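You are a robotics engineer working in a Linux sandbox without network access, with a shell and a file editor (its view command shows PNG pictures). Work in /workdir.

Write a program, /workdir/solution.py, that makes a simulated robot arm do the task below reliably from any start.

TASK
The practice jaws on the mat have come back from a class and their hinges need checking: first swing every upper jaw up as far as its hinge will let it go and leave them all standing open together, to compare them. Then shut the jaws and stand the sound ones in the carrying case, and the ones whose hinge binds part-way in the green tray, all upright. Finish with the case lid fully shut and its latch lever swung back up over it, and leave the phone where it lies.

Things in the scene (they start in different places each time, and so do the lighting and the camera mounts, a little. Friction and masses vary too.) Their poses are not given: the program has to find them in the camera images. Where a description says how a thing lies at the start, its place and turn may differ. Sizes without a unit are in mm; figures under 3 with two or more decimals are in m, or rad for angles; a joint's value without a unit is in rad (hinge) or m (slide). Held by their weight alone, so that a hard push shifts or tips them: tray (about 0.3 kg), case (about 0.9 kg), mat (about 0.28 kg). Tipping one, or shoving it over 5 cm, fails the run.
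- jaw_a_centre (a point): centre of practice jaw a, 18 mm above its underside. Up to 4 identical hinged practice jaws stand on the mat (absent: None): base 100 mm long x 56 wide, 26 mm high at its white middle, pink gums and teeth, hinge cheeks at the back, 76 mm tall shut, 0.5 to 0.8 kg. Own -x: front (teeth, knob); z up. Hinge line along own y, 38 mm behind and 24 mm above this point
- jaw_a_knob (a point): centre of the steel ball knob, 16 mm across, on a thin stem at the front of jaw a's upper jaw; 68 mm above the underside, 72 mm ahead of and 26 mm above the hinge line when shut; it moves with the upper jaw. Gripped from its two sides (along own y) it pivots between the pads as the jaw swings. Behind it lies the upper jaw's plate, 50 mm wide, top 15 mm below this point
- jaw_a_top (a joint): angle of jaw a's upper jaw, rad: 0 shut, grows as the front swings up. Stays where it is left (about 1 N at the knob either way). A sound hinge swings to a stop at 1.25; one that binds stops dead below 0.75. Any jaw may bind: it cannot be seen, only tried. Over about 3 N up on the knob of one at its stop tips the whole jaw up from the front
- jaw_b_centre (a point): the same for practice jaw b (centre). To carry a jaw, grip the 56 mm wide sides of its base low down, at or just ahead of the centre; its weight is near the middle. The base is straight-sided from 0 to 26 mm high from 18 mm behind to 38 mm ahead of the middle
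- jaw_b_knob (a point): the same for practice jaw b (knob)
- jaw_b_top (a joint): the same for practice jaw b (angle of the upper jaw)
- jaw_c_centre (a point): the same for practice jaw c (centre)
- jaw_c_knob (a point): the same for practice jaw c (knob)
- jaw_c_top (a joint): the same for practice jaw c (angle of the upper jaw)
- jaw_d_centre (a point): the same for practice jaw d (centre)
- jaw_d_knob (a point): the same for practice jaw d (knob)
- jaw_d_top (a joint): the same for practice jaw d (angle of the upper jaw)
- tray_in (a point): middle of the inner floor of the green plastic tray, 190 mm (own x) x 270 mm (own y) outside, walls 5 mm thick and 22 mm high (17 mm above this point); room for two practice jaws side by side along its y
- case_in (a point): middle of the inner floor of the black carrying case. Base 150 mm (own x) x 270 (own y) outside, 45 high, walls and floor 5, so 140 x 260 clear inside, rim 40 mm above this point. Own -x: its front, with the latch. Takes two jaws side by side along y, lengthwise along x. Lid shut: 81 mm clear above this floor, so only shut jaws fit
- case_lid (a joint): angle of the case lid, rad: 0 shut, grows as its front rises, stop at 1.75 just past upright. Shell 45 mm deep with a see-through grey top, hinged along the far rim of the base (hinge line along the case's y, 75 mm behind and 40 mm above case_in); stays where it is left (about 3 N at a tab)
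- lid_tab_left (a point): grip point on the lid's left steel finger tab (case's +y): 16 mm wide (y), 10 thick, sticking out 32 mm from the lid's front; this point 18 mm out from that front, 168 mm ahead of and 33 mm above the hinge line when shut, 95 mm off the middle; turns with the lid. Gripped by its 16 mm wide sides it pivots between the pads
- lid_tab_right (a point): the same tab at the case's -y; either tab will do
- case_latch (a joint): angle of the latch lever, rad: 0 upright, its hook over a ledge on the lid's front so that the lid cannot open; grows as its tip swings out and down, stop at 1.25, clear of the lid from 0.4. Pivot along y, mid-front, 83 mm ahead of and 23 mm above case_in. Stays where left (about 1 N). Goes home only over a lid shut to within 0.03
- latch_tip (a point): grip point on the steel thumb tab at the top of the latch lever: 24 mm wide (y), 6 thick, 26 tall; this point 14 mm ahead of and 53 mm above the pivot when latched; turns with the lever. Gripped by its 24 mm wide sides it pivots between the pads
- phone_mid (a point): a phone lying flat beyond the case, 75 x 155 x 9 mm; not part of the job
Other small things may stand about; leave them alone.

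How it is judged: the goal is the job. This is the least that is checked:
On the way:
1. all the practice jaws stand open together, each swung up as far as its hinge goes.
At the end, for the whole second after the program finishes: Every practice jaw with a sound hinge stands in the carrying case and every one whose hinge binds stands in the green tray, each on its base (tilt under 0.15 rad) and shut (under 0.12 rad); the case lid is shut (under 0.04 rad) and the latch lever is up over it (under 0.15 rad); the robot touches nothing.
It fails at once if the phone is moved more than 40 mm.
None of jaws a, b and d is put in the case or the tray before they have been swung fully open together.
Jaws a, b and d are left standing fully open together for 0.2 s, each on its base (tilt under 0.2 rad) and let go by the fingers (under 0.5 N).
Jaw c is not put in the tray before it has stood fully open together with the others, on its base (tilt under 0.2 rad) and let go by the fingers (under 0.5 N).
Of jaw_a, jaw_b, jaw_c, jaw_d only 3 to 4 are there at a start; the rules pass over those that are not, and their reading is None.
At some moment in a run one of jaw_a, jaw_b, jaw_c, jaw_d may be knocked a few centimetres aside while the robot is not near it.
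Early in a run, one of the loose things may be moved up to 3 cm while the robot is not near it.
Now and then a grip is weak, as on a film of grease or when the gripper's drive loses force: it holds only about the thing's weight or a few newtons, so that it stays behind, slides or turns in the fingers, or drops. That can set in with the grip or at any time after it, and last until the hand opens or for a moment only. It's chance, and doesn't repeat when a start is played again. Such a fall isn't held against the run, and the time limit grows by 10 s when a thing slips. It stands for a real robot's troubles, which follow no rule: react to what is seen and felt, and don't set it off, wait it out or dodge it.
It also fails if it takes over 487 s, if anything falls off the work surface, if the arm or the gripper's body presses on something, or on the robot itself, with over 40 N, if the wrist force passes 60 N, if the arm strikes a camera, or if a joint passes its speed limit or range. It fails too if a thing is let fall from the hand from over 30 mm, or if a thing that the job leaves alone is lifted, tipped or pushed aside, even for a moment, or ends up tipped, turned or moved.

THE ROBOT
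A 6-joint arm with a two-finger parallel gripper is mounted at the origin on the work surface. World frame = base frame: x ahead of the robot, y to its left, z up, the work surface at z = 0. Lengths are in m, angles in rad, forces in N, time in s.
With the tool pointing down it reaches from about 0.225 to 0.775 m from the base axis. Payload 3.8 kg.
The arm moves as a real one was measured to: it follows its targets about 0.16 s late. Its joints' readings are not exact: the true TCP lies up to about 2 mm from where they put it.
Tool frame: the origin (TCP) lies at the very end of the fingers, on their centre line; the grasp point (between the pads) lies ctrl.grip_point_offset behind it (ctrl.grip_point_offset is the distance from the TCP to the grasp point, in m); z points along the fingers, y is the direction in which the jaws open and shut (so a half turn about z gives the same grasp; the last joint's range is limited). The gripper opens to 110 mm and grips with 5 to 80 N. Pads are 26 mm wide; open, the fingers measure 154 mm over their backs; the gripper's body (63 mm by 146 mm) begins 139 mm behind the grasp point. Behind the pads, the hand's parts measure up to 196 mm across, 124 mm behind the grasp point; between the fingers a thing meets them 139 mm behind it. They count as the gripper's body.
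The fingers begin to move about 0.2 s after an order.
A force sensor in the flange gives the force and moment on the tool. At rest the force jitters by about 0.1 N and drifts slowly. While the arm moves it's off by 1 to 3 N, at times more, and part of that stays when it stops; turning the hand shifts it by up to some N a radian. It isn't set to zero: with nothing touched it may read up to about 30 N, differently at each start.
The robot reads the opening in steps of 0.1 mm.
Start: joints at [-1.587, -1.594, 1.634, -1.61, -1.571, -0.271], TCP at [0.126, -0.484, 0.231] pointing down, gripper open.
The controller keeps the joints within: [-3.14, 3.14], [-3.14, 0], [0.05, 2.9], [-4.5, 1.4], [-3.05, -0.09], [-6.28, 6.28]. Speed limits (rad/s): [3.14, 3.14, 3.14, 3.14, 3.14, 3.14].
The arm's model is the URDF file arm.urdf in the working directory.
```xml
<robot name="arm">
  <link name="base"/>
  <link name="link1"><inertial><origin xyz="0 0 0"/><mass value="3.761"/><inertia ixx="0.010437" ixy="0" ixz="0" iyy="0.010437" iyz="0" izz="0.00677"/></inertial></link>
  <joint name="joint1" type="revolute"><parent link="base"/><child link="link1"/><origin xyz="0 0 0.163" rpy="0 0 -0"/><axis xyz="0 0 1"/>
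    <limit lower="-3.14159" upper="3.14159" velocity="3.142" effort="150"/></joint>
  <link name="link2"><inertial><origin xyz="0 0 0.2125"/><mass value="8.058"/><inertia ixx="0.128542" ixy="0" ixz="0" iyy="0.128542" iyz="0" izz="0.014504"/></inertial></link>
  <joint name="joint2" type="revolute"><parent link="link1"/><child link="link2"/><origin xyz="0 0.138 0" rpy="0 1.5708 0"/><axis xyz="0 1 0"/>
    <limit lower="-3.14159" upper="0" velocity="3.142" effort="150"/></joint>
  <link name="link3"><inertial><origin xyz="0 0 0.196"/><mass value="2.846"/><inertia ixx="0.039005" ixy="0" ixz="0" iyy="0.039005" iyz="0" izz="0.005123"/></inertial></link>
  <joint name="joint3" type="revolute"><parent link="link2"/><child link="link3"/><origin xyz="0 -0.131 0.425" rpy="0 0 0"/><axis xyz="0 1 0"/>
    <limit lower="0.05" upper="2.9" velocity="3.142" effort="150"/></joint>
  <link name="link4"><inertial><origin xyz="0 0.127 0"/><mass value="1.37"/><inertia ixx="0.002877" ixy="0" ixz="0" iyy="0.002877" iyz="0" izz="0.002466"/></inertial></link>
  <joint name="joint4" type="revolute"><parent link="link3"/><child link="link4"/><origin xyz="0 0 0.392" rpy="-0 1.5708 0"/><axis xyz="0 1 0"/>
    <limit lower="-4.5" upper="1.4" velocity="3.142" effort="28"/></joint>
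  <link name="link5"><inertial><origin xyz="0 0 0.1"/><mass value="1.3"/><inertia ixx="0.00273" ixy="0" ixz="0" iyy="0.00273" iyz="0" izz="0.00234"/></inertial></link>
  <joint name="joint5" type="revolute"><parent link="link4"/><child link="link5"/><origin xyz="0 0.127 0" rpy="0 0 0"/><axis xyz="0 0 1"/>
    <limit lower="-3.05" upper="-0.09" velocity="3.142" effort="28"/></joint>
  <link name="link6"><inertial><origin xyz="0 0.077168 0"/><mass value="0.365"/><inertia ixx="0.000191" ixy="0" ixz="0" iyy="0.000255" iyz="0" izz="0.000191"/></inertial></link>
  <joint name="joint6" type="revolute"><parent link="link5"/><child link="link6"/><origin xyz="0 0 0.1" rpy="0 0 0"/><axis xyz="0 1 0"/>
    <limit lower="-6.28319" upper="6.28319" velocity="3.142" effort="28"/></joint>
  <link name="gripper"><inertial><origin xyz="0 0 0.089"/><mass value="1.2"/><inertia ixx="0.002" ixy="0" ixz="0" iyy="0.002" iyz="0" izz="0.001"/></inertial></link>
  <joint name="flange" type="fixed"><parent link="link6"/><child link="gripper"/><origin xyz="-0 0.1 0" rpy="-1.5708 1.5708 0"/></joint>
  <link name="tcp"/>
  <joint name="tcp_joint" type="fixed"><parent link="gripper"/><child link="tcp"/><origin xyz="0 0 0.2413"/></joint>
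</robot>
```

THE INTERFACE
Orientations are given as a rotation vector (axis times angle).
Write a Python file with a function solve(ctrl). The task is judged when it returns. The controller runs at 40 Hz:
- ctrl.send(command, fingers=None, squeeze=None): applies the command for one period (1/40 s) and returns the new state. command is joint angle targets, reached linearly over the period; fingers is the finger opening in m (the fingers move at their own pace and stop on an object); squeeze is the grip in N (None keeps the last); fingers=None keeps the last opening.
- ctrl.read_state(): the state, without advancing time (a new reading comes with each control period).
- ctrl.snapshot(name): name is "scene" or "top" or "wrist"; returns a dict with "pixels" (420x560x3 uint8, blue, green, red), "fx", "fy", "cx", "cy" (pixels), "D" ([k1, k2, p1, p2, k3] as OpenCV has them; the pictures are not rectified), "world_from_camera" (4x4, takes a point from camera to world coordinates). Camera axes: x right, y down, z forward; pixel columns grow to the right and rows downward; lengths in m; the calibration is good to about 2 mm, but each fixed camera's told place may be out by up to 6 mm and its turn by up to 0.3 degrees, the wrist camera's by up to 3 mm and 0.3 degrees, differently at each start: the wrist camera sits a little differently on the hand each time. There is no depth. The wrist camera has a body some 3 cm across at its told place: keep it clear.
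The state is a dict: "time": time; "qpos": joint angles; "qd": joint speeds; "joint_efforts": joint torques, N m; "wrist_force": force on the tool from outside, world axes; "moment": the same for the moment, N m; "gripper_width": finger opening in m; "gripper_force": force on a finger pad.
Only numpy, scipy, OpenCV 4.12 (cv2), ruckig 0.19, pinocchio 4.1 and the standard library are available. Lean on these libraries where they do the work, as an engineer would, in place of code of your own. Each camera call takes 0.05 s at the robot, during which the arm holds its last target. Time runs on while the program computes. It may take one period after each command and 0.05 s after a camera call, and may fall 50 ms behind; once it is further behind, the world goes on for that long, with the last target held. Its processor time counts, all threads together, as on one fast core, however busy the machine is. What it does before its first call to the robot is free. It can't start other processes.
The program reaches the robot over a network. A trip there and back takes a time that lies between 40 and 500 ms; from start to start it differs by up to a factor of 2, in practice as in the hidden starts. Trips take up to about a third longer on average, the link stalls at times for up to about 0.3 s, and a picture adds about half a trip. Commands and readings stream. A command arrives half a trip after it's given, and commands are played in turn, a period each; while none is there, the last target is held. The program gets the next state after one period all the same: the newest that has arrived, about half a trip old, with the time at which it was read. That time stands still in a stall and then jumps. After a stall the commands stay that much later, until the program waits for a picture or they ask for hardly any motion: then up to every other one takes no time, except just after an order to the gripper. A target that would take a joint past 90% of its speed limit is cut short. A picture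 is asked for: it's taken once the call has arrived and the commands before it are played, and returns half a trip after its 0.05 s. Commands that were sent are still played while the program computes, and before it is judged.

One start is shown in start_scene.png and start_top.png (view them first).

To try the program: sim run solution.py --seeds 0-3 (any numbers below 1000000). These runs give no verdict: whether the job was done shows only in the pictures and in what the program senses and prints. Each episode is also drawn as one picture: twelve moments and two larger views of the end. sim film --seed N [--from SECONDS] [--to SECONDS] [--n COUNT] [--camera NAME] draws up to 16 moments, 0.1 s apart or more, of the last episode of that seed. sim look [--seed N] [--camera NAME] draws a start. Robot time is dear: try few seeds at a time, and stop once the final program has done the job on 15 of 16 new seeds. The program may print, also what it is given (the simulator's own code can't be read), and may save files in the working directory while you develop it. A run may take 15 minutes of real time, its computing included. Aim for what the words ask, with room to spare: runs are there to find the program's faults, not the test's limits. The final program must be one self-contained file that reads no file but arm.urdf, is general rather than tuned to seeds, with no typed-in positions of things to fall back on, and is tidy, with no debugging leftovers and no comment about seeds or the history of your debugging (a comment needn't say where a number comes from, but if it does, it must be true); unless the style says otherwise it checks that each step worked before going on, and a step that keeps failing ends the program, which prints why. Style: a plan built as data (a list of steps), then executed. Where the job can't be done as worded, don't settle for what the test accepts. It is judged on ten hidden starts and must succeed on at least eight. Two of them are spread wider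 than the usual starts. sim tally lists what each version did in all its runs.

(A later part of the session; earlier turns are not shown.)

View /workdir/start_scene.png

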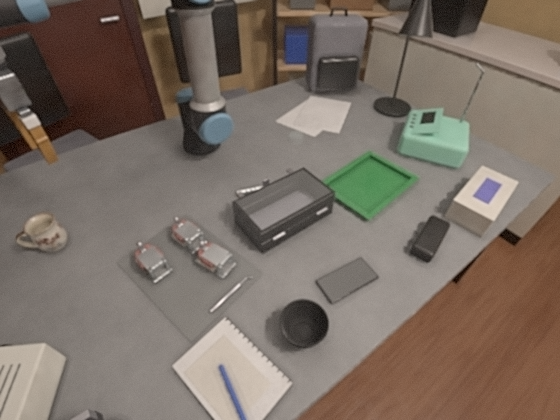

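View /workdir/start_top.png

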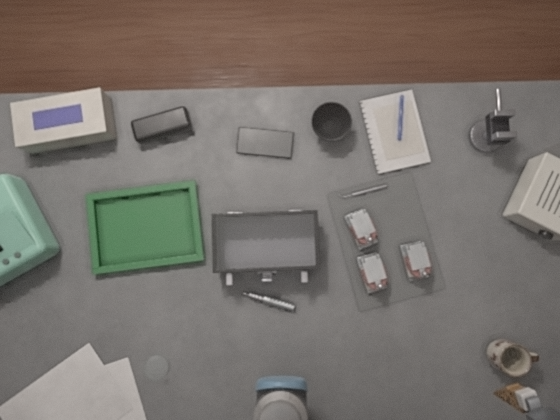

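```bash
cd /workdir; cat > solution.py <<'E'
"""Check the hinges of the practice jaws, sort the jaws into the case and the tray, and latch the case.

The top camera finds things roughly.  Before each grip the wrist camera fits a small solid model to the
thing, and the force sensor feels the hinge stops.  make_plan() lists the steps and solve() runs them.
Lengths are in m, except in the shapes of the things, which are written in mm.
"""
from collections import deque, namedtuple
from dataclasses import dataclass
from functools import partial

import cv2
import numpy as np
import pinocchio as pin
from ruckig import InputParameter, Ruckig, Trajectory

cv2.setNumThreads(1)

MM = 1e-3
UP = np.array([0.0, 0.0, 1.0])


class StepFailed(Exception):
    """A step did not do what it should; it may be tried again."""


# ---------------------------------------------------------------------------- poses and shapes

# A pose is an array with these entries.  Z is the height of a thing's underside, or of the fingertips.
X, Y, Z, YAW, PITCH, ROLL, TOP, LATCH = range(8)
LID = TOP


def make_pose(position, yaw=0.0, pitch=0.0):
    return np.array([*position, yaw, pitch, 0.0, 0.0, 0.0])


def changed(pose, index, value):
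    pose = pose.copy()
    pose[index] = value
    return pose


def variants(pose, index, values):
    return [changed(pose, index, value) for value in values]


def rotation_of(pose):
    return pin.rpy.rpyToMatrix(pose[ROLL], pose[PITCH], pose[YAW])


def wrap(angle):
    return (angle + np.pi) % (2 * np.pi) - np.pi


def to_world(pose, points, hinge=None):
    if hinge is not None:
        points = hinge.swing(points, pose[hinge.index])
    return points @ rotation_of(pose).T + pose[:3]


def to_own(pose, points, hinge=None):
    points = (points - pose[:3]) @ rotation_of(pose)
    return points if hinge is None else hinge.swing(points, -pose[hinge.index])


@dataclass(frozen=True)
class Hinge:
    """A part that swings about a line along its thing's y axis, and the handle by which it is gripped."""
    index: int       # place of its angle in a pose
    sense: int       # +1 if the angle grows with a turn about +y
    pivot: tuple     # in the thing's frame, mm
    handle: tuple    # in the thing's frame at angle 0, mm
    width: float     # of the handle, m

    def swing(self, points, angle):
        pivot = np.array(self.pivot) * MM
        return (points - pivot) @ pin.rpy.rpyToMatrix(0.0, self.sense * angle, 0.0).T + pivot

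    def handle_at(self, pose, angle):
        return to_world(pose, self.swing(np.array(self.handle) * MM, angle))

    def angle_of(self, pose, point):
        """The hinge angle at which the handle is nearest to a point in the world."""
        x, _, z = to_own(pose, point) / MM - self.pivot
        x0, _, z0 = np.subtract(self.handle, self.pivot)
        return self.sense * np.arctan2(x * z0 - z * x0, x * x0 + z * z0)

    def opening_direction(self, pose, angle):
        chord = self.handle_at(pose, angle + 0.01) - self.handle_at(pose, angle - 0.01)
        return chord / np.linalg.norm(chord)


class Prism:
    """A convex upright prism.  `shade` is its value in a colour template; `edges` names the edges that show."""

    def __init__(self, outline, z0, z1, hinge=None, shade=0.0, edges="top", solid=True, weight=1.0):
        self.hinge, self.shade, self.solid, self.weight = hinge, shade, solid, weight
        bottom, top = (np.c_[outline, np.full(len(outline), z)] * MM for z in (z0, z1))
        self.corners = np.vstack([bottom, top])
        sides = np.cross(np.roll(top, -1, axis=0) - top, UP)
        self.normals = np.vstack([sides / np.linalg.norm(sides, axis=1)[:, None], UP, -UP])
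        self.offsets = (self.corners @ self.normals.T).max(axis=0)
        ends = {"top": (top, np.roll(top, -1, axis=0)), "bottom": (bottom, np.roll(bottom, -1, axis=0)),
                "sides": (bottom, top)}
        self.lines = [line for name in edges.split() for line in zip(*ends[name])]

    def hides(self, points, eye):
        """Which of the points this prism hides from the eye, all in its own frame."""
        depth = self.offsets - 0.3 * MM - points @ self.normals.T
        rate = (eye - points) @ self.normals.T
        rate[np.abs(rate) < 1e-9] = 1e-9
        enter = np.where(rate < 0, depth / rate, 0).max(axis=1)
        return enter < np.where(rate > 0, depth / rate, 1).min(axis=1)


Wire = namedtuple("Wire", "lines hinge solid weight", defaults=(None, False, 1.0))


class Model:
    """Parts, listed from the bottom up, and perhaps a ball: (hinge, centre, radius)."""

    def __init__(self, parts, spacing, ball=None):
        self.parts, self.ball = parts, ball
        self.samples = []    # (part, points on its edges, directions of the edges)
        for part in parts:
            points, directions = [], []
            for a, b in part.lines:
                length = np.linalg.norm(b - a)
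                count = max(1, round(length / (spacing * MM)))
                points += [a + (b - a) * (i + 0.5) / count for i in range(count)]
                directions += [(b - a) / length] * count
            if points:
                self.samples.append((part, np.array(points), np.array(directions)))

    def edge_points(self, pose, eye):
        """World points on the model's edges, the edges' directions there, and their weights."""
        points = [to_world(pose, p, part.hinge) for part, p, _ in self.samples]
        ahead = [to_world(pose, p + d, part.hinge) for part, p, d in self.samples]
        weights = [np.full(len(p), part.weight) for part, p, _ in self.samples]
        if self.ball:
            hinge, centre, radius = self.ball
            centre = to_world(pose, np.array(centre) * MM, hinge)
            sight = (centre - eye) / np.linalg.norm(centre - eye)
            across = np.cross(sight, [1.0, 0.0, 0.0])
            across /= np.linalg.norm(across)
            turn = np.linspace(0, 2 * np.pi, 28, endpoint=False)[:, None]
            spokes = np.cos(turn) * across + np.sin(turn) * np.cross(sight, across)
            points.append(centre + radius * MM * spokes)
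            ahead.append(points[-1] + np.cross(sight, spokes))
            weights.append(np.full(len(turn), 1.5))
        points = np.vstack(points)
        return points, np.vstack(ahead) - points, np.concatenate(weights)

    def hides(self, pose, points, eye):
        hidden = np.zeros(len(points), bool)
        for part in self.parts:
            if part.solid:
                hidden |= part.hides(to_own(pose, points, part.hinge), to_own(pose, eye, part.hinge))
        return hidden


def rectangle(x0, x1, y0, y1):
    return [(x0, y0), (x1, y0), (x1, y1), (x0, y1)]


def arch(front, middle, back, half_width):
    """Outline of a row of gums: straight from the back to the middle, then half an ellipse."""
    turn = np.linspace(0, np.pi, 11)
    curve = np.c_[middle - (middle - front) * np.sin(turn), half_width * np.cos(turn)]
    return [(back, half_width), *curve, (back, -half_width)]


KNOB = Hinge(TOP, +1, (38, 0, 42), (-34, 0, 68), 0.016)
LID_TABS = [Hinge(LID, +1, (75, 0, 45), (-97, y, 78), 0.016) for y in (95, -95)]
LATCH_TAB = Hinge(LATCH, -1, (-83, 0, 28), (-99, 0, 81), 0.024)

JAW = Model([
    Prism(rectangle(-50, 50, -28, 28), 0, 6),                                        # base plate
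    Prism(rectangle(-38, 18, -28, 28), 6, 25),                                       # white middle
    Prism(arch(-39, -7, 17, 25.5), 25, 31, shade=1),                                 # lower gums
    Prism(arch(-36, -8, 17, 23), 31, 36, shade=0.3, edges=""),                       # teeth
    Prism(arch(-24, -8, 17, 11), 31, 36, edges="", solid=False),                     # floor of the mouth
    Prism(rectangle(32, 46, 19, 24), 6, 49.5),                                       # hinge cheeks
    Prism(rectangle(32, 46, -24, -19), 6, 49.5),
    Prism(arch(-42, -8, 17, 29.5), 39, 48, KNOB, shade=1, edges="top bottom"),       # upper gums
    Prism(rectangle(32, 44, -16.5, 16.5), 48, 53, KNOB),                             # hinge leaf
    Prism(rectangle(-20.5, 34, -25, 25), 48, 53, KNOB, weight=1.5),                  # plate
    Prism(rectangle(-43, -18, -7, 7), 48, 53, KNOB),                                 # tongue under the knob
    Prism(rectangle(-39.5, -28.5, -5.5, 5.5), 63, 73, KNOB, edges=""),               # core of the knob
], spacing=3, ball=(KNOB, KNOB.handle, 8))

CASE = Model([
    Prism(rectangle(-75, 75, -135, 135), 0, 45, solid=False),                        # base
    Prism(rectangle(-75, 75, -135, 135), 45, 90, LID_TABS[0], edges="top bottom sides"),   # lid
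    Prism(rectangle(-66, 66, -126, 126), 89.9, 90, LID_TABS[0], solid=False),        # its window
    Prism(rectangle(-107, -75, 87, 103), 73, 83, LID_TABS[0], edges="top sides", weight=2),
    Prism(rectangle(-107, -75, -103, -87), 73, 83, LID_TABS[0], edges="top sides", weight=2),
], spacing=4)

LEVER = Model([Prism(rectangle(-100, -94, -12, 12), 68, 94, LATCH_TAB, edges="top bottom sides")], spacing=1.5)

TRAY = Model([Prism(rectangle(-95, 95, -135, 135), 0, 22, shade=1)], spacing=6)


def finger_model(opening):
    """Outlines of the fingers in the hand's frame: x towards the camera's side, z up from the fingertips."""
    lines = []
    for side in (1, -1):
        y = side * opening / 2
        near, far = np.array([12 * MM, y, 0]), np.array([-12 * MM, y, 0])
        lines += [(near, far), (far, far + [0, 0, 0.04]), (near, near + [0, side * 0.0115, 0.04])]
    return Model([Wire(lines)], spacing=1.5)


def hand_solids(opening):
    """Corners of convex solids that cover the fingers and the gripper's body, in the hand's frame."""
    section = [(opening / 2 - 0.002, -0.002), (opening / 2 - 0.002, 0.15), (opening / 2 + 0.055, 0.15),
               (opening / 2 + 0.003, -0.002)]
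    fingers = [[(x, side * y, z) for x in (-0.015, 0.015) for y, z in section] for side in (1, -1)]
    body = [(x, y, z) for x in (-0.032, 0.034) for y in (-0.1, 0.1) for z in (0.155, 0.16)]
    return [np.array(solid) for solid in (*fingers, body)]


# ---------------------------------------------------------------------------- vision

class View:
    """One picture with its camera, and the searches that find a model in it."""

    def __init__(self, shot):
        self.matrix = np.array([[shot["fx"], 0, shot["cx"]], [0, shot["fy"], shot["cy"]], [0, 0, 1]])
        self.distortion = np.array(shot["D"], float)
        self.rotation = np.array(shot["world_from_camera"])[:3, :3]
        self.eye = np.array(shot["world_from_camera"])[:3, 3]
        blue, green, red = cv2.split(cv2.GaussianBlur(shot["pixels"].astype(np.float32), (0, 0), 0.7))
        level = (blue + green + red) / 3 + 20
        self.channels = np.dstack([np.log(level), (red - green) / level])
        redness = (red - green - 1.5 * np.maximum(green - blue, 0)) / level
        self.pink = np.clip((redness - np.median(redness[::4, ::4]) - 0.04) / 0.14, 0, 1)
        self.green = np.clip(((green - np.maximum(red, blue)) / level - 0.08) / 0.1, 0, 1)
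        self.clear = np.ones(level.shape, np.float32)    # 0 where the picture is to be ignored

    def project(self, points):
        local = (points - self.eye) @ self.rotation
        flat = local[:, :2] / np.maximum(local[:, 2:], 0.01)
        r2 = np.minimum((flat ** 2).sum(axis=1, keepdims=True), 2.0)
        flat = flat * (1 + self.distortion[0] * r2 + self.distortion[1] * r2 ** 2)
        return flat * np.diag(self.matrix)[:2] + self.matrix[:2, 2]

    def on_plane(self, pixels, height):
        flat = cv2.undistortPoints(np.array(pixels, float).reshape(-1, 1, 2), self.matrix, self.distortion)[:, 0]
        rays = np.c_[flat, np.ones(len(flat))] @ self.rotation.T
        return self.eye + rays * (height - self.eye[2]) / rays[:, 2:]

    def ignore(self, corners):
        """Leave a convex solid's part of the picture out of the searches."""
        cv2.fillConvexPoly(self.clear, cv2.convexHull(self.project(corners).round().astype(np.int32)), 0)

    def blobs(self, colour, height, joining):
        """World outlines of the patches of a colour, heaviest first; patches `joining` pixels apart are one."""
        mask = (colour * self.clear > 0.3).astype(np.uint8)
        count, labels = cv2.connectedComponents(cv2.dilate(mask, np.ones((joining, joining), np.uint8)))
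        patches = [np.argwhere((labels == i) & (mask > 0))[:, ::-1] for i in range(1, count)]
        return [self.on_plane(p, height) for p in sorted(patches, key=len, reverse=True) if len(p) >= 5]

    def visible_edges(self, model, pose, others=()):
        """Pixels, picture normals and weights of the model's edge points, and which of them can be seen."""
        points, directions, weights = model.edge_points(pose, self.eye)
        pixels = self.project(points)
        along = self.project(points + MM * directions) - pixels
        length = np.linalg.norm(along, axis=1) + 1e-9
        seen = cv2.remap(self.clear, pixels[None].astype(np.float32), None, cv2.INTER_LINEAR)[0] > 0.99
        for other_model, other_pose in [(model, pose), *others]:
            seen &= ~other_model.hides(other_pose, points, self.eye)
        return pixels, along[:, ::-1] * [-1, 1] / length[:, None], weights * length / length.max(), seen

    def sliding(self, pose, height, reach, step):
        """For a search that slides a template: its centre pixel, its range, and a pose's place after a slide."""
        anchor = np.array([[pose[X], pose[Y], pose[Z] + height]])
        centre = self.project(anchor)[0]
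        slide = int(reach * self.matrix[0, 0] / ((anchor[0] - self.eye) @ self.rotation[:, 2]) / step)

        def moved(candidate, place):
            shift = self.on_plane(centre + step * (np.array(place) - slide), anchor[0, 2]) - anchor
            return np.r_[candidate[:2] + shift[0, :2], candidate[2:]]
        return centre, slide, moved

    def match_colour(self, model, colour, poses, reach, step=2):
        """Slide each pose's colour template up to `reach` over a colour map.  Returns (score, best pose)."""
        centre, slide, moved = self.sliding(poses[0], 0.04, reach, step)
        outlines = [[(self.project(to_world(pose, part.corners, part.hinge)) - centre) / step
                     for part in model.parts] for pose in poses]
        half = int(max(np.abs(np.vstack(outline)).max() for outline in outlines)) + 3
        size = 2 * (half + slide) + 1
        window = cv2.warpAffine(cv2.GaussianBlur(colour * self.clear, (0, 0), 0.5 * step),
                                np.c_[step * np.eye(2), centre - step * (half + slide)], (size, size),
                                flags=cv2.INTER_LINEAR | cv2.WARP_INVERSE_MAP)
        results = []
        for pose, outline in zip(poses, outlines):
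            template, support = np.zeros((2, 2 * half + 1, 2 * half + 1), np.float32)
            for part, corners in zip(model.parts, outline):
                hull = cv2.convexHull(np.round((corners + half) * 16).astype(np.int32))
                cv2.fillConvexPoly(template, hull, part.shade, shift=4)
                cv2.fillConvexPoly(support, hull, 1, shift=4)
            template = cv2.GaussianBlur(template, (0, 0), 0.7)
            support = cv2.dilate(support, np.ones((5, 5), np.uint8))
            overlap = cv2.matchTemplate(window, template, cv2.TM_CCORR)
            energy = cv2.matchTemplate(window ** 2, support, cv2.TM_CCORR) + (template ** 2).sum() + 1
            _, score, _, place = cv2.minMaxLoc(2 * overlap / energy)
            results.append((score, moved(pose, place)))
        return max(results, key=lambda result: result[0])

    def match_edges(self, model, poses, reach, others=(), blur=1.5):
        """Slide each pose's edges up to `reach` over the picture's edges.  Returns (score, best pose)."""
        _, slide, moved = self.sliding(poses[0], 0.07, reach, 1)
        gx, gy = (cv2.Sobel(self.channels[..., 0], cv2.CV_32F, *order, scale=1 / 8) for order in ((1, 0), (0, 1)))
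        strength = np.hypot(gx, gy) + 1e-6
        scale = self.clear / (strength * (strength + 0.03))
        field = np.dstack([(gx * gx - gy * gy) * scale, 2 * gx * gy * scale])    # edge direction, angle doubled
        field = np.pad(cv2.GaussianBlur(field, (0, 0), blur), ((slide, slide), (slide, slide), (0, 0)))
        results = []
        for pose in poses:
            pixels, normals, weights, seen = self.visible_edges(model, pose, others)
            total = np.zeros((2 * slide + 1, 2 * slide + 1), np.float32)
            for (u, v), (nx, ny), weight in zip(pixels[seen].round().astype(int), normals[seen], weights[seen]):
                patch = field[v:v + len(total), u:u + len(total)]
                total += patch @ np.float32([weight * (nx * nx - ny * ny), weight * 2 * nx * ny])
            _, score, _, place = cv2.minMaxLoc(total / np.float32(weights[seen].sum() + 0.1 * weights.sum()))
            results.append((score, moved(pose, place)))
        return max(results, key=lambda result: result[0])

    def fit(self, model, pose, spread, others=(), span=9):
        """Move the model, by about `spread` (by pose index), until its edges lie on the picture's edges.

        Returns (mean edge strength, pose).  `others` are (model, pose) pairs that may hide it.
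        """
        rng = np.random.default_rng(0)
        pose, free, sigma = pose.copy(), list(spread), np.array(list(spread.values()))
        for radius in (2.5, 1.0, 0.5):
            pixels, normals, weights, seen = self.visible_edges(model, pose, others)
            if seen.sum() < 20:
                return 0.0, pose
            pixels, normals, weights = pixels[seen], normals[seen], weights[seen] / weights[seen].sum()
            nudged = [model.edge_points(changed(pose, i, pose[i] + 1e-4), self.eye)[0][seen] for i in free]
            slopes = np.array([((self.project(points) - pixels) * normals).sum(axis=1) / 1e-4 for points in nudged])
            offsets = np.arange(-span - 0.5, span + 0.51, 0.25)
            across = (pixels[:, None] + offsets[:, None] * normals[:, None]).astype(np.float32)
            values = cv2.remap(self.channels, across, None, cv2.INTER_CUBIC, borderMode=cv2.BORDER_REPLICATE)
            contrast = np.linalg.norm(values[:, 4:] - values[:, :-4], axis=2)
            strength = contrast / (contrast + 0.08)
            rows = np.arange(len(weights)) * strength.shape[1]
            root = np.linalg.cholesky(np.linalg.inv((slopes * weights) @ slopes.T / radius ** 2 + np.diag(sigma ** -2)))
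            move = np.zeros(len(free))
            for shrink, kept in ((1.0, 1), (0.4, 1), (0.15, 12)):
                trials = move + shrink * rng.standard_normal((700, len(free))) @ root.T
                trials[0] = move
                columns = np.clip(np.rint((trials @ slopes + span) * 4).astype(int), 0, strength.shape[1] - 1)
                scores = strength.ravel()[columns + rows] @ weights
                move = trials[np.argsort(scores)[-kept:]].mean(axis=0)
            pose[free] += move
        return scores.max(), pose


# ---------------------------------------------------------------------------- the arm

PERIOD = 1 / 40
HAND_FROM_TOOL = np.diag([-1.0, 1.0, -1.0])    # a level hand points down, with its camera on its +x side
SENSOR_TO_TCP = 0.34                           # the moments are given about a point this far behind the TCP
FULLY_OPEN = 0.11

Reading = namedtuple("Reading", "time hand force moment width pad_force")


def profile(distance, speed, acceleration):
    """Shares of a rest-to-rest move done after each period."""
    if distance < 1e-6:
        return np.ones(1)
    move, trajectory = InputParameter(1), Trajectory(1)
    move.target_position, move.max_velocity = [distance], [speed]
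    move.max_acceleration, move.max_jerk = [acceleration], [8 * acceleration]
    Ruckig(1).calculate(move, trajectory)
    times = np.minimum(np.arange(1, trajectory.duration / PERIOD + 1) * PERIOD, trajectory.duration)
    return np.array([trajectory.at_time(t)[0][0] for t in times]) / distance


class Arm:
    """Streams hand poses to the robot and keeps its recent readings."""

    def __init__(self, ctrl):
        self.ctrl = ctrl
        self.model = pin.buildModelFromUrdf("arm.urdf")
        self.data, self.tcp = self.model.createData(), self.model.getFrameId("tcp")
        self.readings = deque(maxlen=200)
        state = ctrl.read_state()
        self.record(state)
        self.joints = np.array(state["qpos"])
        self.target = self.now.hand
        self.camera_shift = np.zeros(3)    # from the wrist camera's told place to its true one, hand's frame

    @property
    def now(self):
        return self.readings[-1]

    def recent(self, seconds, before=None):
        end = self.now.time if before is None else before
        found = [r for r in self.readings if r.time <= end]
        return [r for r in found if r.time >= found[-1].time - seconds]

    def tool_at(self, joints):
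        pin.framesForwardKinematics(self.model, self.data, joints)
        return self.data.oMf[self.tcp]

    def record(self, state):
        if self.readings and state["time"] <= self.now.time:
            return
        tool = self.tool_at(np.array(state["qpos"]))
        roll, pitch, yaw = pin.rpy.matrixToRpy(tool.rotation @ HAND_FROM_TOOL)
        hand = changed(make_pose(tool.translation, yaw, pitch), ROLL, roll)
        self.readings.append(Reading(state["time"], hand, np.array(state["wrist_force"]), np.array(state["moment"]),
                                     state["gripper_width"], state["gripper_force"]))

    def joints_for(self, hand):
        joints, rotation = self.joints.copy(), rotation_of(hand) @ HAND_FROM_TOOL
        for _ in range(30):
            tool = self.tool_at(joints)
            error = np.r_[hand[:3] - tool.translation, pin.log3(rotation @ tool.rotation.T)]
            if np.abs(error).max() < 1e-6:
                break
            jacobian = pin.computeFrameJacobian(self.model, self.data, joints, self.tcp, pin.LOCAL_WORLD_ALIGNED)
            joints += np.linalg.solve(jacobian.T @ jacobian + 1e-6 * np.eye(6), jacobian.T @ error)
        within = (joints > self.model.lowerPositionLimit + 0.1) & (joints < self.model.upperPositionLimit - 0.1)
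        if np.abs(error).max() > 1e-4 or not within.all() or np.abs(joints - self.joints).max() > 3 * PERIOD:
            raise StepFailed(f"the arm cannot reach {hand[:3].round(3)}")
        return joints

    def send(self, hand, **gripper):
        self.joints, self.target = self.joints_for(hand), hand
        self.record(self.ctrl.send(self.joints, **gripper))

    def fingers(self, opening, squeeze=None):
        self.send(self.target, fingers=opening, squeeze=squeeze)

    def wait(self, seconds):
        for _ in range(round(seconds / PERIOD)):
            self.send(self.target)

    def wait_until(self, condition, timeout=3.0):
        for _ in range(round(timeout / PERIOD)):
            if condition():
                return True
            self.send(self.target)
        return False

    def settle(self, seconds=0.25):
        """Wait until the readings, which come late, have shown the hand at rest at its target for a while."""
        def at_rest():
            places = np.array([r.hand[:3] for r in self.recent(seconds)])
            return (len(places) > 4 and np.ptp(places, axis=0).max() < 0.3 * MM
                    and np.linalg.norm(places[-1] - self.target[:3]) < 2.5 * MM)
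        self.wait_until(at_rest)

    def move(self, *waypoints, speed=0.5, acceleration=1.5, abort=None):
        """Go through the waypoints in straight lines, rounding the corners a little.  False if aborted."""
        start, legs, clock, last = self.target, [], 0, self.target
        for waypoint in waypoints:
            change = changed(waypoint - last, YAW, wrap(waypoint[YAW] - last[YAW]))
            distance = max(np.linalg.norm(change[:3]), 0.4 * np.abs(change[3:]).max())
            shares = profile(distance, speed, acceleration)
            legs.append((clock, shares, change))
            clock, last = clock + len(shares) - min(7, len(shares) // 2), waypoint
        tick, pace, end = 0.0, 1.0, max(first + len(shares) for first, shares, _ in legs)
        while tick < end and pace > 0:
            tick += pace
            self.send(start + sum(change * np.interp(tick - first, np.arange(len(shares) + 1), np.r_[0, shares])
                                  for first, shares, change in legs))
            if pace < 1 or (abort and abort()):
                pace -= 0.125
        return pace == 1

    def rise(self, height):
        if self.target[Z] < height:
            self.move(changed(self.target, Z, height))

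    def travel(self, goal, height):
        """Go up to `height`, across, and down to the goal."""
        height = max(height, goal[Z])
        self.move(changed(self.target, Z, max(height, self.target[Z])), changed(goal, Z, height), goal)

    def grip(self, width, squeeze):
        """Shut the fingers on something of this width.  Returns the readings from just before the touch."""
        self.wait(0.4)
        opening = self.now.width
        self.fingers(0.0, squeeze)
        self.wait_until(lambda: self.now.width < opening - 2 * MM)
        free = self.recent(0.3, before=self.now.time - 0.04)
        self.wait_until(lambda: np.ptp([r.width for r in self.recent(0.1)]) < 0.3 * MM)
        if not self.holds(width):
            raise StepFailed(f"the fingers shut to {self.now.width / MM:.0f} mm, not about {width / MM:.0f} mm")
        return free

    def holds(self, width):
        return -6 * MM < self.now.width - width < 4 * MM

    def release(self, opening):
        """Open the fingers.  Returns the readings from just before and just after they let go."""
        width = self.now.width
        self.fingers(opening)
        self.wait_until(lambda: self.now.width > min(width + MM, opening - MM))
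        held = self.recent(0.3, before=self.now.time - 0.06)
        self.wait(0.3)
        return held, self.recent(0.2)

    def wrist_view(self):
        """A wrist picture with the hand blanked out.  The hand's pose at the time is in `self.now`."""
        view = self.raw_wrist_view()
        view.eye = view.eye + rotation_of(self.now.hand) @ self.camera_shift
        for solid in hand_solids(self.now.width):
            view.ignore(to_world(self.now.hand, solid))
        return view

    def raw_wrist_view(self):
        self.wait(0.4)
        view = View(self.ctrl.snapshot("wrist"))
        self.record(self.ctrl.read_state())
        return view

    def calibrate_camera(self):
        """Correct the wrist camera's place by where it sees the fingers."""
        self.settle(0.15)
        view, hand, fingers = self.raw_wrist_view(), self.now.hand, finger_model(self.now.width)
        _, seen = view.match_edges(fingers, [hand], 6 * MM, blur=1.0)
        score, seen = view.fit(fingers, seen, {X: 2 * MM, Y: 2 * MM, Z: 2 * MM})
        shift = -to_own(hand, seen[:3])
        if score < 0.3 or np.abs(shift).max() > 8 * MM:
            raise StepFailed("the fingers were not found in the wrist picture")
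        self.camera_shift = shift


def load(readings, free, depth):
    """Mean force on the fingers, `depth` behind their tips, less that in the `free` readings; hand level.

    The sideways part is taken from the moments, which are far steadier than the force readings.
    """
    def mean(group):
        moment = np.mean([r.moment for r in group], axis=0) / (SENSOR_TO_TCP - depth)
        return np.array([-moment[1], moment[0], np.mean([r.force[2] for r in group])])
    return mean(readings) - mean(free)


class Swing:
    """The hand on a hinged part's handle: it stays level and follows the arc while the handle pivots."""

    DEPTH = 8 * MM    # the handle is held this far behind the fingertips
    SQUEEZE = 6.0     # light, so that the handle slides in the pads sooner than its thing is dragged

    def __init__(self, arm, hinge, pose):
        self.arm, self.hinge, self.pose = arm, hinge, pose
        self.angle, self.free = pose[hinge.index], None

    def hand_at(self, angle):
        return make_pose(self.hinge.handle_at(self.pose, angle) - self.DEPTH * UP, self.pose[YAW])

    def take(self, height):
        hand = self.hand_at(self.angle)
        self.arm.fingers(self.hinge.width + 0.02)
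        self.arm.travel(changed(hand, Z, hand[Z] + 0.03), height)
        self.arm.move(hand, speed=0.1, acceleration=0.6)
        self.free = self.arm.grip(self.hinge.width, self.SQUEEZE)

    def angle_at(self, reading):
        return self.hinge.angle_of(self.pose, reading.hand[:3] + self.DEPTH * UP)

    def resistance(self, readings, free=None):
        """Force with which the handle resists being opened; negative when it resists being shut."""
        direction = self.hinge.opening_direction(self.pose, self.angle_at(readings[len(readings) // 2]))
        return -load(readings, free or self.free, self.DEPTH) @ direction

    def turn(self, goal, speed, until=None):
        """Swing towards `goal`.  Ends early, and returns True, once `until()` holds."""
        start = self.angle
        for share in profile(abs(goal - start), speed, max(1.0, 2 * speed)):
            self.angle = start + share * (goal - start)
            self.arm.send(self.hand_at(self.angle))
            self.check_grip()
            if until and until():
                return True
        return False

    def check_grip(self):
        if not self.arm.holds(self.hinge.width):
            raise StepFailed("the handle slipped out of the fingers")

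    def steady_resistance(self):
        self.arm.settle()
        self.check_grip()
        return self.resistance(self.arm.recent(0.2))

    def press_home(self, speed, overshoot):
        """Swing shut, and on in steps of `overshoot` until the part is felt to be home."""
        self.turn(-overshoot, speed)
        for _ in range(2):
            if self.steady_resistance() < -4.0:
                break
            self.turn(self.angle - overshoot, speed)

    def let_go(self):
        """Release the handle.  Returns the resistance that vanished as the fingers opened."""
        held, free = self.arm.release(self.hinge.width + 0.02)
        return self.resistance(held, free)


# ---------------------------------------------------------------------------- the job

CAMERA_AHEAD = 0.069       # of the fingers
MAT_TOP, FLOOR_TOP = 0.002, 0.005
JAW_WIDTH, JAW_HEIGHT = 0.056, 0.076
BASE_GRIP = np.array([-3, 0, 6]) * MM    # place of the fingertips on a carried jaw
SOUND_STOP, BINDS_BELOW = 1.25, 0.75
LID_OPEN, LATCH_OPEN = 1.70, 0.85


@dataclass
class Jaw:
    name: str
    pose: np.ndarray
    felt_stop: bool = False    # the hinge was held against a stop when the knob was last let go
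    stop: float = None         # the angle at which it then stood

    @property
    def binds(self):
        return self.stop < (SOUND_STOP + BINDS_BELOW) / 2


class Job:
    """What is known of the scene, the looks that update it, and the actions that change it."""

    def __init__(self, ctrl):
        self.ctrl, self.arm = ctrl, Arm(ctrl)
        self.jaws, self.case, self.tray = [], None, None
        self.calibrated = False
        self.shut_lid_reading = None

    # ------------------------------------------------------------------ looking

    @property
    def safe_height(self):
        """Fingertip height that clears the open jaws, and the lid if it is up."""
        return 0.265 if self.case is None or self.case[LID] > 0.15 else 0.165

    def look_from(self, pose, camera_x, height):
        """A wrist picture taken above the point `camera_x` along a thing's x axis."""
        level = make_pose([pose[X], pose[Y], height], pose[YAW])
        goal = make_pose(to_world(level, np.array([camera_x - CAMERA_AHEAD, 0, 0])), pose[YAW])
        self.arm.rise(min(self.safe_height, self.arm.target[Z] + 0.07))
        self.arm.fingers(FULLY_OPEN)
        self.arm.travel(goal, self.safe_height)
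        if not self.calibrated:
            self.arm.calibrate_camera()
            self.calibrated = True
        return self.arm.wrist_view()

    def find_tray(self, view):
        for points in view.blobs(view.green, 0.02, 3):
            centre, sides, degrees = cv2.minAreaRect(points[:, :2].astype(np.float32))
            if np.abs(np.sort(sides) - [0.19, 0.27]).max() < 0.025:
                yaw = np.radians(degrees) + (np.pi / 2 if sides[0] > sides[1] else 0)
                self.tray = make_pose([*centre, 0], wrap(2 * yaw) / 2)
                return
        raise StepFailed("the tray was not found")

    @staticmethod
    def pink_spots(view):
        """Rough poses of the jaws that the top camera may be seeing within the arm's reach."""
        spots = []
        for points in view.blobs(view.pink, 0.04, 7):
            centre = points.mean(axis=0)
            if centre[X] > 0.2 and np.hypot(*centre[:2]) < 0.8:
                guess = make_pose([centre[X] + 0.015, centre[Y], MAT_TOP])
                score, pose = view.match_colour(JAW, view.pink, variants(guess, YAW, np.arange(-2, 3) * 0.2), 0.04, 1)
                if score > 0.25 and all(np.linalg.norm(pose[:2] - spot[:2]) > 0.055 for spot in spots):
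                    spots.append(pose)
        return spots

    def survey(self):
        view = View(self.ctrl.snapshot("top"))
        self.find_tray(view)
        spots = self.pink_spots(view)
        view.ignore(to_world(self.tray, TRAY.parts[0].corners))
        middle = make_pose([0.5, 0, 0])    # of the arm's reach
        _, case = view.match_edges(CASE, variants(middle, YAW, np.arange(-12, 13) * 0.05), 0.25)
        _, self.case = view.match_edges(CASE, variants(case, YAW, case[YAW] + np.arange(-3, 4) * 0.02), 0.03)
        self.look_at_case()
        self.shut_lid_reading = np.clip(self.case[LID], -0.02, 0.02)
        self.jaws = []
        for spot in sorted(spots, key=lambda pose: pose[X]):
            jaw = Jaw(f"jaw {len(self.jaws) + 1}", spot)
            if self.find_jaw(jaw):
                self.jaws.insert(0, jaw)
        if not 3 <= len(self.jaws) <= 4:
            raise StepFailed(f"{len(self.jaws)} jaws were found")

    def look_at_case(self):
        for _ in range(3):
            raised = self.case[LID] > 0.15
            view = self.look_from(self.case, 0.04 if raised else -0.035, 0.265 if raised else 0.21)
            yaws = self.case[YAW] + np.arange(-5, 6) * 0.025
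            _, pose = view.match_edges(CASE, variants(self.case, YAW, yaws), 0.045)
            lids = np.arange(0, 1.76, 0.05) if raised else np.arange(0, 0.3, 0.04)
            _, pose = view.match_edges(CASE, variants(pose, LID, lids), 0.012)
            score, pose = view.fit(CASE, pose, {X: 3 * MM, Y: 3 * MM, YAW: 0.02, LID: 0.03})
            if score < 0.35:
                self.case[LID] = LID_OPEN if not raised else 0.0
                continue
            latches = variants(pose, LATCH, np.arange(0, 1.26, 0.025))
            _, pose = view.match_edges(LEVER, latches, 0, [(CASE, pose)], blur=1.0)
            moved = np.linalg.norm(pose[:2] - self.case[:2])
            self.case = pose
            if moved < 0.025 and (pose[LID] > 0.15) == raised:
                return
        raise StepFailed("the case was not seen clearly")

    def container_of(self, pose):
        """The case or the tray, if this jaw's centre is over its floor."""
        for container, half_depth in ((self.case, 0.07), (self.tray, 0.09)):
            x, y, _ = np.abs(to_own(container, pose[:3]))
            if x < half_depth and y < 0.13:
                return container
        return None

    def find_jaw(self, jaw, reach=0.05):
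        """Look for a jaw near where it was last known to be, and update its pose.  False if it is not there."""
        others = [other.pose for other in self.jaws if other is not jaw]
        angles = np.arange(0, 1.31, 0.1)
        guess = jaw.pose
        for _ in range(3):
            view = self.look_from(guess, -0.02, 0.165)
            _, pose = view.match_colour(JAW, view.pink, variants(guess, TOP, angles), reach)
            _, pose = view.match_colour(JAW, view.pink, variants(pose, YAW, pose[YAW] + np.arange(-5, 6) * 0.1), 0.02)
            score, pose = view.match_colour(JAW, view.pink, variants(pose, TOP, angles), 0.02)
            if score < 0.8:
                turned = [p for top in (0, guess[TOP]) for p in variants(changed(guess, TOP, top), YAW,
                                                                         np.arange(-15, 16) * 0.2)]
                score, pose = view.match_colour(JAW, view.pink, turned, reach)
            if score < 0.45 or any(np.linalg.norm(pose[:2] - other[:2]) < 0.04 for other in others):
                return False
            pose[Z] = MAT_TOP if self.container_of(pose) is None else FLOOR_TOP
            hiding = [(JAW, other) for other in others if 0.07 < np.linalg.norm(pose[:2] - other[:2]) < 0.13]
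            edges, pose = view.fit(JAW, pose, {X: 4 * MM, Y: 4 * MM, YAW: 0.08, TOP: 0.1}, hiding)
            centred = np.linalg.norm(pose[:2] - guess[:2]) < 0.022 and abs(wrap(pose[YAW] - guess[YAW])) < 0.35
            guess = pose
            if centred and score > 0.7 and edges > 0.35:
                jaw.pose = pose
                return True
        return False

    def look_at_jaw(self, jaw):
        if self.find_jaw(jaw):
            return
        self.arm.travel(make_pose([0.2, -0.4 if jaw.pose[Y] > 0 else 0.4, 0.265]), self.safe_height)
        self.arm.wait(0.3)
        known = jaw.pose
        for spot in self.pink_spots(View(self.ctrl.snapshot("top"))):
            if all(np.linalg.norm(spot[:2] - other.pose[:2]) > 0.05 for other in self.jaws if other is not jaw):
                jaw.pose = spot
                if self.find_jaw(jaw):
                    return
        jaw.pose = known
        raise StepFailed(f"{jaw.name} was not found standing on its base")

    # ------------------------------------------------------------------ checks

    def surveyed(self):
        return 3 <= len(self.jaws) <= 4

    def stands_open(self, jaw):
        self.look_at_jaw(jaw)
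        angle = jaw.pose[TOP]
        if jaw.felt_stop and (angle < BINDS_BELOW + 0.07 or angle > SOUND_STOP - 0.05):
            jaw.stop = angle
        jaw.felt_stop = False
        return jaw.stop is not None and angle > jaw.stop - 0.045

    def all_stand_open(self):
        return all([self.stands_open(jaw) for jaw in self.jaws[::-1]])

    def is_shut(self, jaw):
        self.look_at_jaw(jaw)
        return jaw.pose[TOP] < 0.07

    def home_of(self, jaw):
        return self.tray if jaw.binds else self.case

    def is_stowed(self, jaw):
        if not self.is_shut(jaw):
            return False
        corners = to_own(self.home_of(jaw), to_world(jaw.pose, JAW.parts[0].corners))
        return bool(np.all(np.abs(corners[:, :2]) < ([0.082, 0.122] if jaw.binds else [0.066, 0.126])))

    def latch_is_open(self):
        self.look_at_case()
        return self.case[LATCH] > 0.55

    def lid_is_open(self):
        self.look_at_case()
        return self.case[LID] > 1.55

    def lid_is_shut(self):
        self.look_at_case()
        return self.case[LID] - self.shut_lid_reading < 0.022

    def latch_is_home(self):
        return self.lid_is_shut() and self.case[LATCH] < 0.08

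    def is_clear(self):
        self.arm.settle()
        return self.arm.now.hand[Z] > 0.2 and self.arm.now.width > 0.1

    # ------------------------------------------------------------------ hinges

    def open_jaw(self, jaw):
        """Swing the upper jaw up until its stop is felt, and let go while it bears on the stop."""
        arm = self.arm
        swing = Swing(arm, KNOB, changed(jaw.pose, TOP, 0) if jaw.pose[TOP] < 0.06 else jaw.pose)
        swing.take(self.safe_height)
        begun = arm.now.time

        def blocked():
            resistance = swing.resistance(arm.recent(0.12))
            if resistance < 1.6 or arm.now.time < begun + 0.5:
                return False
            earlier = arm.recent(0.6, before=arm.now.time - 0.25)
            return resistance > 2.1 or (earlier[0].time > begun + 1.0 and resistance > swing.resistance(earlier) + 0.8)

        last_stretch = SOUND_STOP - 0.06
        while swing.angle < last_stretch - 0.01 and swing.turn(last_stretch, 0.16, blocked):
            # The readings come late, so the hand has overshot: lower the jaw back on to its base.
            swing.turn(swing.angle_at(arm.recent(0.12)[0]) + 0.02, 0.2)
            if swing.steady_resistance() > 1.8 or swing.turn(swing.angle + 0.15, 0.05, blocked):
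                break
        else:
            swing.turn(SOUND_STOP + 0.2, 0.06, blocked)
        arm.settle()
        swing.check_grip()
        jaw.felt_stop = swing.let_go() > 1.55
        jaw.pose[TOP] = min(swing.angle, SOUND_STOP)

    def reopen_jaws(self):
        for jaw in self.jaws:
            if not self.stands_open(jaw):
                self.open_jaw(jaw)

    def shut_jaw(self, jaw):
        swing = Swing(self.arm, KNOB, jaw.pose)
        swing.take(self.safe_height)
        swing.press_home(0.7, 0.045)
        swing.let_go()
        jaw.pose[TOP] = 0.0

    def open_latch(self):
        swing = Swing(self.arm, LATCH_TAB, self.case.copy())
        swing.take(self.safe_height)
        swing.turn(LATCH_OPEN, 0.8)
        swing.let_go()

    def shut_latch(self):
        if self.case[LID] - self.shut_lid_reading >= 0.022:
            if self.case[LATCH] < 0.55:
                return self.open_latch()
            return self.shut_lid()
        swing = Swing(self.arm, LATCH_TAB, self.case.copy())
        swing.take(self.safe_height)
        swing.press_home(0.7, 0.06)
        swing.let_go()

    def take_lid(self):
        tab = min(LID_TABS, key=lambda hinge: np.hypot(*hinge.handle_at(self.case, LID_OPEN)[:2]))
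        swing = Swing(self.arm, tab, self.case.copy())
        swing.take(self.safe_height)
        self.case[LID] = LID_OPEN    # wherever the swing ends, keep clear of an open lid
        return swing

    def open_lid(self):
        if self.case[LATCH] < 0.55 and self.case[LID] < 0.15:
            return self.open_latch()
        swing = self.take_lid()
        swing.turn(LID_OPEN, 0.5)
        swing.let_go()

    def shut_lid(self):
        swing = self.take_lid()
        swing.press_home(0.5, 0.018)
        swing.let_go()
        self.case[LID] = 0.0

    # ------------------------------------------------------------------ carrying

    def free_place(self, jaw):
        """A pose for the jaw in its container, as far from where it stands as its fellows leave room for."""
        home = self.home_of(jaw)
        fellows = [other for other in self.jaws if other is not jaw and other.binds == jaw.binds]
        taken = [to_own(home, other.pose[:3])[Y] for other in fellows if self.container_of(other.pose) is home]
        slots = [-0.058, 0.058] if len(fellows) < 2 else [-0.08, 0.0, 0.08]
        here = to_own(home, jaw.pose[:3])[Y]
        slots.sort(key=lambda y: abs(y - here), reverse=self.container_of(jaw.pose) is not home)
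        for y in slots + [-0.08, 0.08]:
            if all(abs(y - other) > 0.075 for other in taken):
                return make_pose(to_world(home, np.array([0, y, FLOOR_TOP])), home[YAW])
        raise StepFailed(f"there is no room for {jaw.name}")

    def carrying_height(self, jaw, place):
        """The least height of the jaw's underside that clears everything on the straight way to the place."""
        way = np.linspace(jaw.pose[:3], place[:3], 40)
        outline = to_world(jaw.pose, JAW.parts[0].corners[:4]) - jaw.pose[:3]
        swept = np.vstack([way + corner for corner in (*outline, np.zeros(3))])
        obstacles = [(other.pose, 0.055, 0.033, JAW_HEIGHT + FLOOR_TOP) for other in self.jaws if other is not jaw]
        obstacles += [(self.case, 0.11, 0.135, 0.05 if self.case[LID] > 1.5 else 0.095)]
        tops = [top for pose, half_x, half_y, top in obstacles
                if np.all(np.abs(to_own(pose, swept)[:, :2]) < [half_x + 0.01, half_y + 0.01], axis=1).any()]
        return max(tops + [0.025]) + 0.015

    def lean_clear_of_lid(self, jaw):
        """Pitch of the hand, towards the robot, that keeps its body in front of the open lid."""
        x, y, _ = to_own(self.case, jaw.pose[:3])
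        overlap = x + 0.032 + 0.085 * abs(np.sin(jaw.pose[YAW] - self.case[YAW])) - 0.075
        if self.case[LID] < 0.15 or abs(y) > 0.245 or overlap < 0:
            return 0.0
        return -min(0.5, overlap / 0.14)

    def look_in_hand(self, hand, offset):
        """Pose of the held jaw, expected at `offset` from the fingertips."""
        view = self.arm.wrist_view()
        if not self.arm.holds(JAW_WIDTH):
            raise StepFailed("the jaw slipped out of the fingers")
        level = make_pose(hand[:3], hand[YAW])
        expected = make_pose(to_world(level, offset), hand[YAW])
        starts = [expected + make_pose([0, 0, -drop], pitch=pitch) for drop in (0, 0.012) for pitch in (0, -0.2, 0.2)]
        _, pose = view.match_edges(JAW, starts, 0.012, blur=1.0)
        return view.fit(JAW, pose, {X: 3 * MM, Y: MM, Z: 4 * MM, YAW: 0.02, PITCH: 0.08})[1], expected

    def set_down(self, hand):
        """Lower the held jaw, ending early if it lands early, and let go."""
        arm = self.arm
        arm.move(changed(hand, Z, min(hand[Z] + 0.02, arm.target[Z])), speed=0.15, acceleration=0.8)
        carried = arm.recent(0.4)
        arm.move(hand, speed=0.03, acceleration=0.4, abort=lambda: load(arm.recent(0.08), carried, 0)[Z] > 14)
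        arm.wait(0.15)
        arm.release(0.074)

    def stow(self, jaw):
        if jaw.pose[TOP] >= 0.07:
            return self.shut_jaw(jaw)
        arm = self.arm
        if jaw.binds and self.tray[Y] * jaw.pose[Y] < 0:    # the arm is not over the tray
            self.find_tray(View(self.ctrl.snapshot("top")))
        place = self.free_place(jaw)
        lean = self.lean_clear_of_lid(jaw)
        grip = BASE_GRIP + 0.013 * abs(lean) * UP
        pick = make_pose(to_world(jaw.pose, grip), jaw.pose[YAW], lean)
        put = make_pose(to_world(place, grip), place[YAW], lean)
        height = self.carrying_height(jaw, place) + grip[Z]

        arm.fingers(0.074)
        arm.travel(changed(pick, Z, pick[Z] + 0.085), 0.11)
        arm.move(pick, speed=0.12, acceleration=0.6)
        arm.grip(JAW_WIDTH, 20.0)
        arm.move(changed(pick, Z, pick[Z] + 0.012), speed=0.08, acceleration=0.5)
        held, expected = self.look_in_hand(arm.target, -grip)
        if expected[Z] - held[Z] > 6 * MM or abs(held[PITCH]) > 0.12 or arm.now.pad_force < 10:
            self.set_down(pick)
            raise StepFailed("the grip on the jaw was weak")

        way = [changed(pick, Z, max(height, arm.target[Z])), changed(put, Z, height)]
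        behind = to_own(self.case, pick[:3])[X]
        if self.case[LID] > 0.15 and behind > 0.005:
            way.insert(1, way[0] - make_pose(behind * rotation_of(self.case)[:, 0]))
        arm.move(*way, speed=0.35, acceleration=1.0, abort=lambda: not arm.holds(JAW_WIDTH))
        last_held = [r.hand for r in arm.readings if r.width > JAW_WIDTH - 6 * MM][-1]
        jaw.pose = make_pose([last_held[X], last_held[Y], MAT_TOP], last_held[YAW])
        if arm.holds(JAW_WIDTH):
            jaw.pose = place
        held, expected = self.look_in_hand(arm.target, -grip)
        sag = expected[Z] - to_world(held, JAW.parts[0].corners)[:, Z].min()
        self.set_down(changed(put, Z, put[Z] - MM + (sag if sag > 5 * MM else 0)))

    def withdraw(self):
        """Let go of anything held and lift the hand clear."""
        if self.arm.now.pad_force > 0.5:
            self.arm.release(min(FULLY_OPEN, self.arm.now.width + 0.02))
        self.arm.rise(max(self.safe_height, 0.21))
        self.arm.fingers(FULLY_OPEN)


# ---------------------------------------------------------------------------- the plan

# A step's action is repeated until its check holds.  A step whose `needed` is false is passed over.
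Step = namedtuple("Step", "name check action needed", defaults=(lambda: True,))
TRIES = 5


def make_plan(job):
    """The jaws are opened from the back row forwards and shut the other way, clear of their open neighbours."""
    def for_jaws(jaws, name, check, action, needed=lambda jaw: True):
        return [Step(name.format(jaw.name), partial(check, jaw), partial(action, jaw), partial(needed, jaw))
                for jaw in jaws]

    from_back = sorted(job.jaws, key=lambda jaw: -jaw.pose[X])
    from_middle = sorted(job.jaws, key=lambda jaw: abs(jaw.pose[Y] - job.case[Y]))
    return [
        *for_jaws(from_back, "swing {} up to its stop", job.stands_open, job.open_jaw),
        Step("see that all jaws stand open together", job.all_stand_open, job.reopen_jaws),
        *for_jaws(from_back[::-1], "shut {}", job.is_shut, job.shut_jaw),
        *for_jaws(from_middle, "stand {} in the tray", job.is_stowed, job.stow, lambda jaw: jaw.binds),
        Step("open the latch", job.latch_is_open, job.open_latch),
        Step("open the lid", job.lid_is_open, job.open_lid),
        *for_jaws(from_middle, "stand {} in the case", job.is_stowed, job.stow, lambda jaw: not jaw.binds),
        Step("shut the lid", job.lid_is_shut, job.shut_lid),
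        Step("swing the latch up", job.latch_is_home, job.shut_latch),
        Step("withdraw the hand", job.is_clear, job.withdraw),
    ]


def execute(job, plan):
    """Run the steps in turn.  Returns False, after saying why, if one keeps failing."""
    for step in plan:
        if not step.needed():
            continue
        reason = "its check never held"
        for tries_left in range(TRIES, -1, -1):
            try:
                if step.check():
                    print(f"{job.arm.now.time:5.1f} s  done: {step.name}")
                    break
                if tries_left:
                    step.action()
            except StepFailed as failure:
                reason = str(failure)
                print(f"{job.arm.now.time:5.1f} s  trouble: {step.name}: {reason}")
                job.withdraw()
        else:
            print(f"Giving up: could not {step.name}: {reason}")
            job.withdraw()
            return False
    return True


def solve(ctrl):
    job = Job(ctrl)
    if execute(job, [Step("find the case, the tray and the jaws", job.surveyed, job.survey)]) \
            and execute(job, make_plan(job)):
        print("Finished: " + ", ".join(f"{jaw.name} {'binds' if jaw.binds else 'is sound'} ({jaw.stop:.2f} rad)"
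                                       for jaw in job.jaws))
E
cat > dev/t5.py <<'E'
import sys,time;sys.path.insert(0,'dev');sys.path.insert(0,'.')
from vt import *
from solution import *
o,L=pickle.load(open('data/exp1.pkl','rb'));ims=[]
def V(p):
    v=View(p);v.bgr=p['pixels'];return v
def hand(p):
    r,pi,y=pin.rpy.matrixToRpy(p['T'][:3,:3]@HAND_FROM_TOOL);return make_pose(p['T'][:3,3],y,pi)
for i in(0,1,22,24,26,27,5):
    v=V(o[i]);h=hand(o[i]);f=finger_model(o[i]['w']);s0,s=v.match_edges(f,[h],.006,blur=1.);e,s=v.fit(f,s,{X:.002,Y:.002,Z:.002});print(i,s0,e,-to_own(h,s[:3])*1e3)
ims.append(overlay(v,f,s,160,2))
for i,l,a in[(22,0,0),(24,0,.8),(25,1.66,.8),(26,1.66,.8),(27,1.66,.8)]:
    v=V(o[i]);h=hand(o[i])
    for s in hand_solids(o[i]['w']):v.ignore(to_world(h,s))
    p=make_pose([.54,.02,0],.12);p[LID]=l;t=time.time()
    s1,p=v.match_edges(CASE,variants(p,YAW,p[YAW]+np.arange(-5,6)*.025),.045)
    s2,p=v.match_edges(CASE,variants(p,LID,np.arange(0,1.76,.05)),.012)
    e,q=v.fit(CASE,p,{X:.003,Y:.003,YAW:.02,LID:.03});t1=time.time()
    sc=[v.match_edges(LEVER,[x],0,[(CASE,q)],blur=1.)[0] for x in variants(q,LATCH,np.arange(0,1.26,.05))]
    print(s1,s2,e,q,t1-t,np.round(sc,2));v.bgr=v.bgr*(.6+.4*v.clear[...,None]);ims.append(overlay(v,CASE,q,200,1.6,at=(280,190)))
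cv2.imwrite('m2.png',sheet(ims,3))
s=pickle.load(open(glob.glob('data/survey*')[0],'rb'));ims=[]
for f in ['start_top.png']+['pics/look_%d.png'%i for i in range(1,7)]:
    t=time.time();view=V({**s[1],'pixels':cv2.imread(f)});j=Job.__new__(Job);j.find_tray(view);sp=j.pink_spots(view)
    view.ignore(to_world(j.tray, TRAY.parts[0].corners))
    a, case = view.match_edges(CASE, variants(make_pose([.5,0,0]), YAW, np.arange(-12, 13) * 0.05), 0.25)
    b, case = view.match_edges(CASE, variants(case, YAW, case[YAW] + np.arange(-3, 4) * 0.02), 0.03)
    print(a,b,case[:4],j.tray[:4],len(sp),time.time()-t);im=view.bgr.copy()
    for m,p in[(CASE,case),(TRAY,j.tray)]+[(JAW,x) for x in sp]:
        px,_,_,se=View({**s[1],'pixels':im}).visible_edges(m,p)
        for u in px[se].round().astype(int)[::2]:im[u[1],u[0]]=0,255,255
    ims.append(im[100:380,60:500])
cv2.imwrite('m3.png',sheet(ims,3,1.4))
E
python3 dev/t5.py
```

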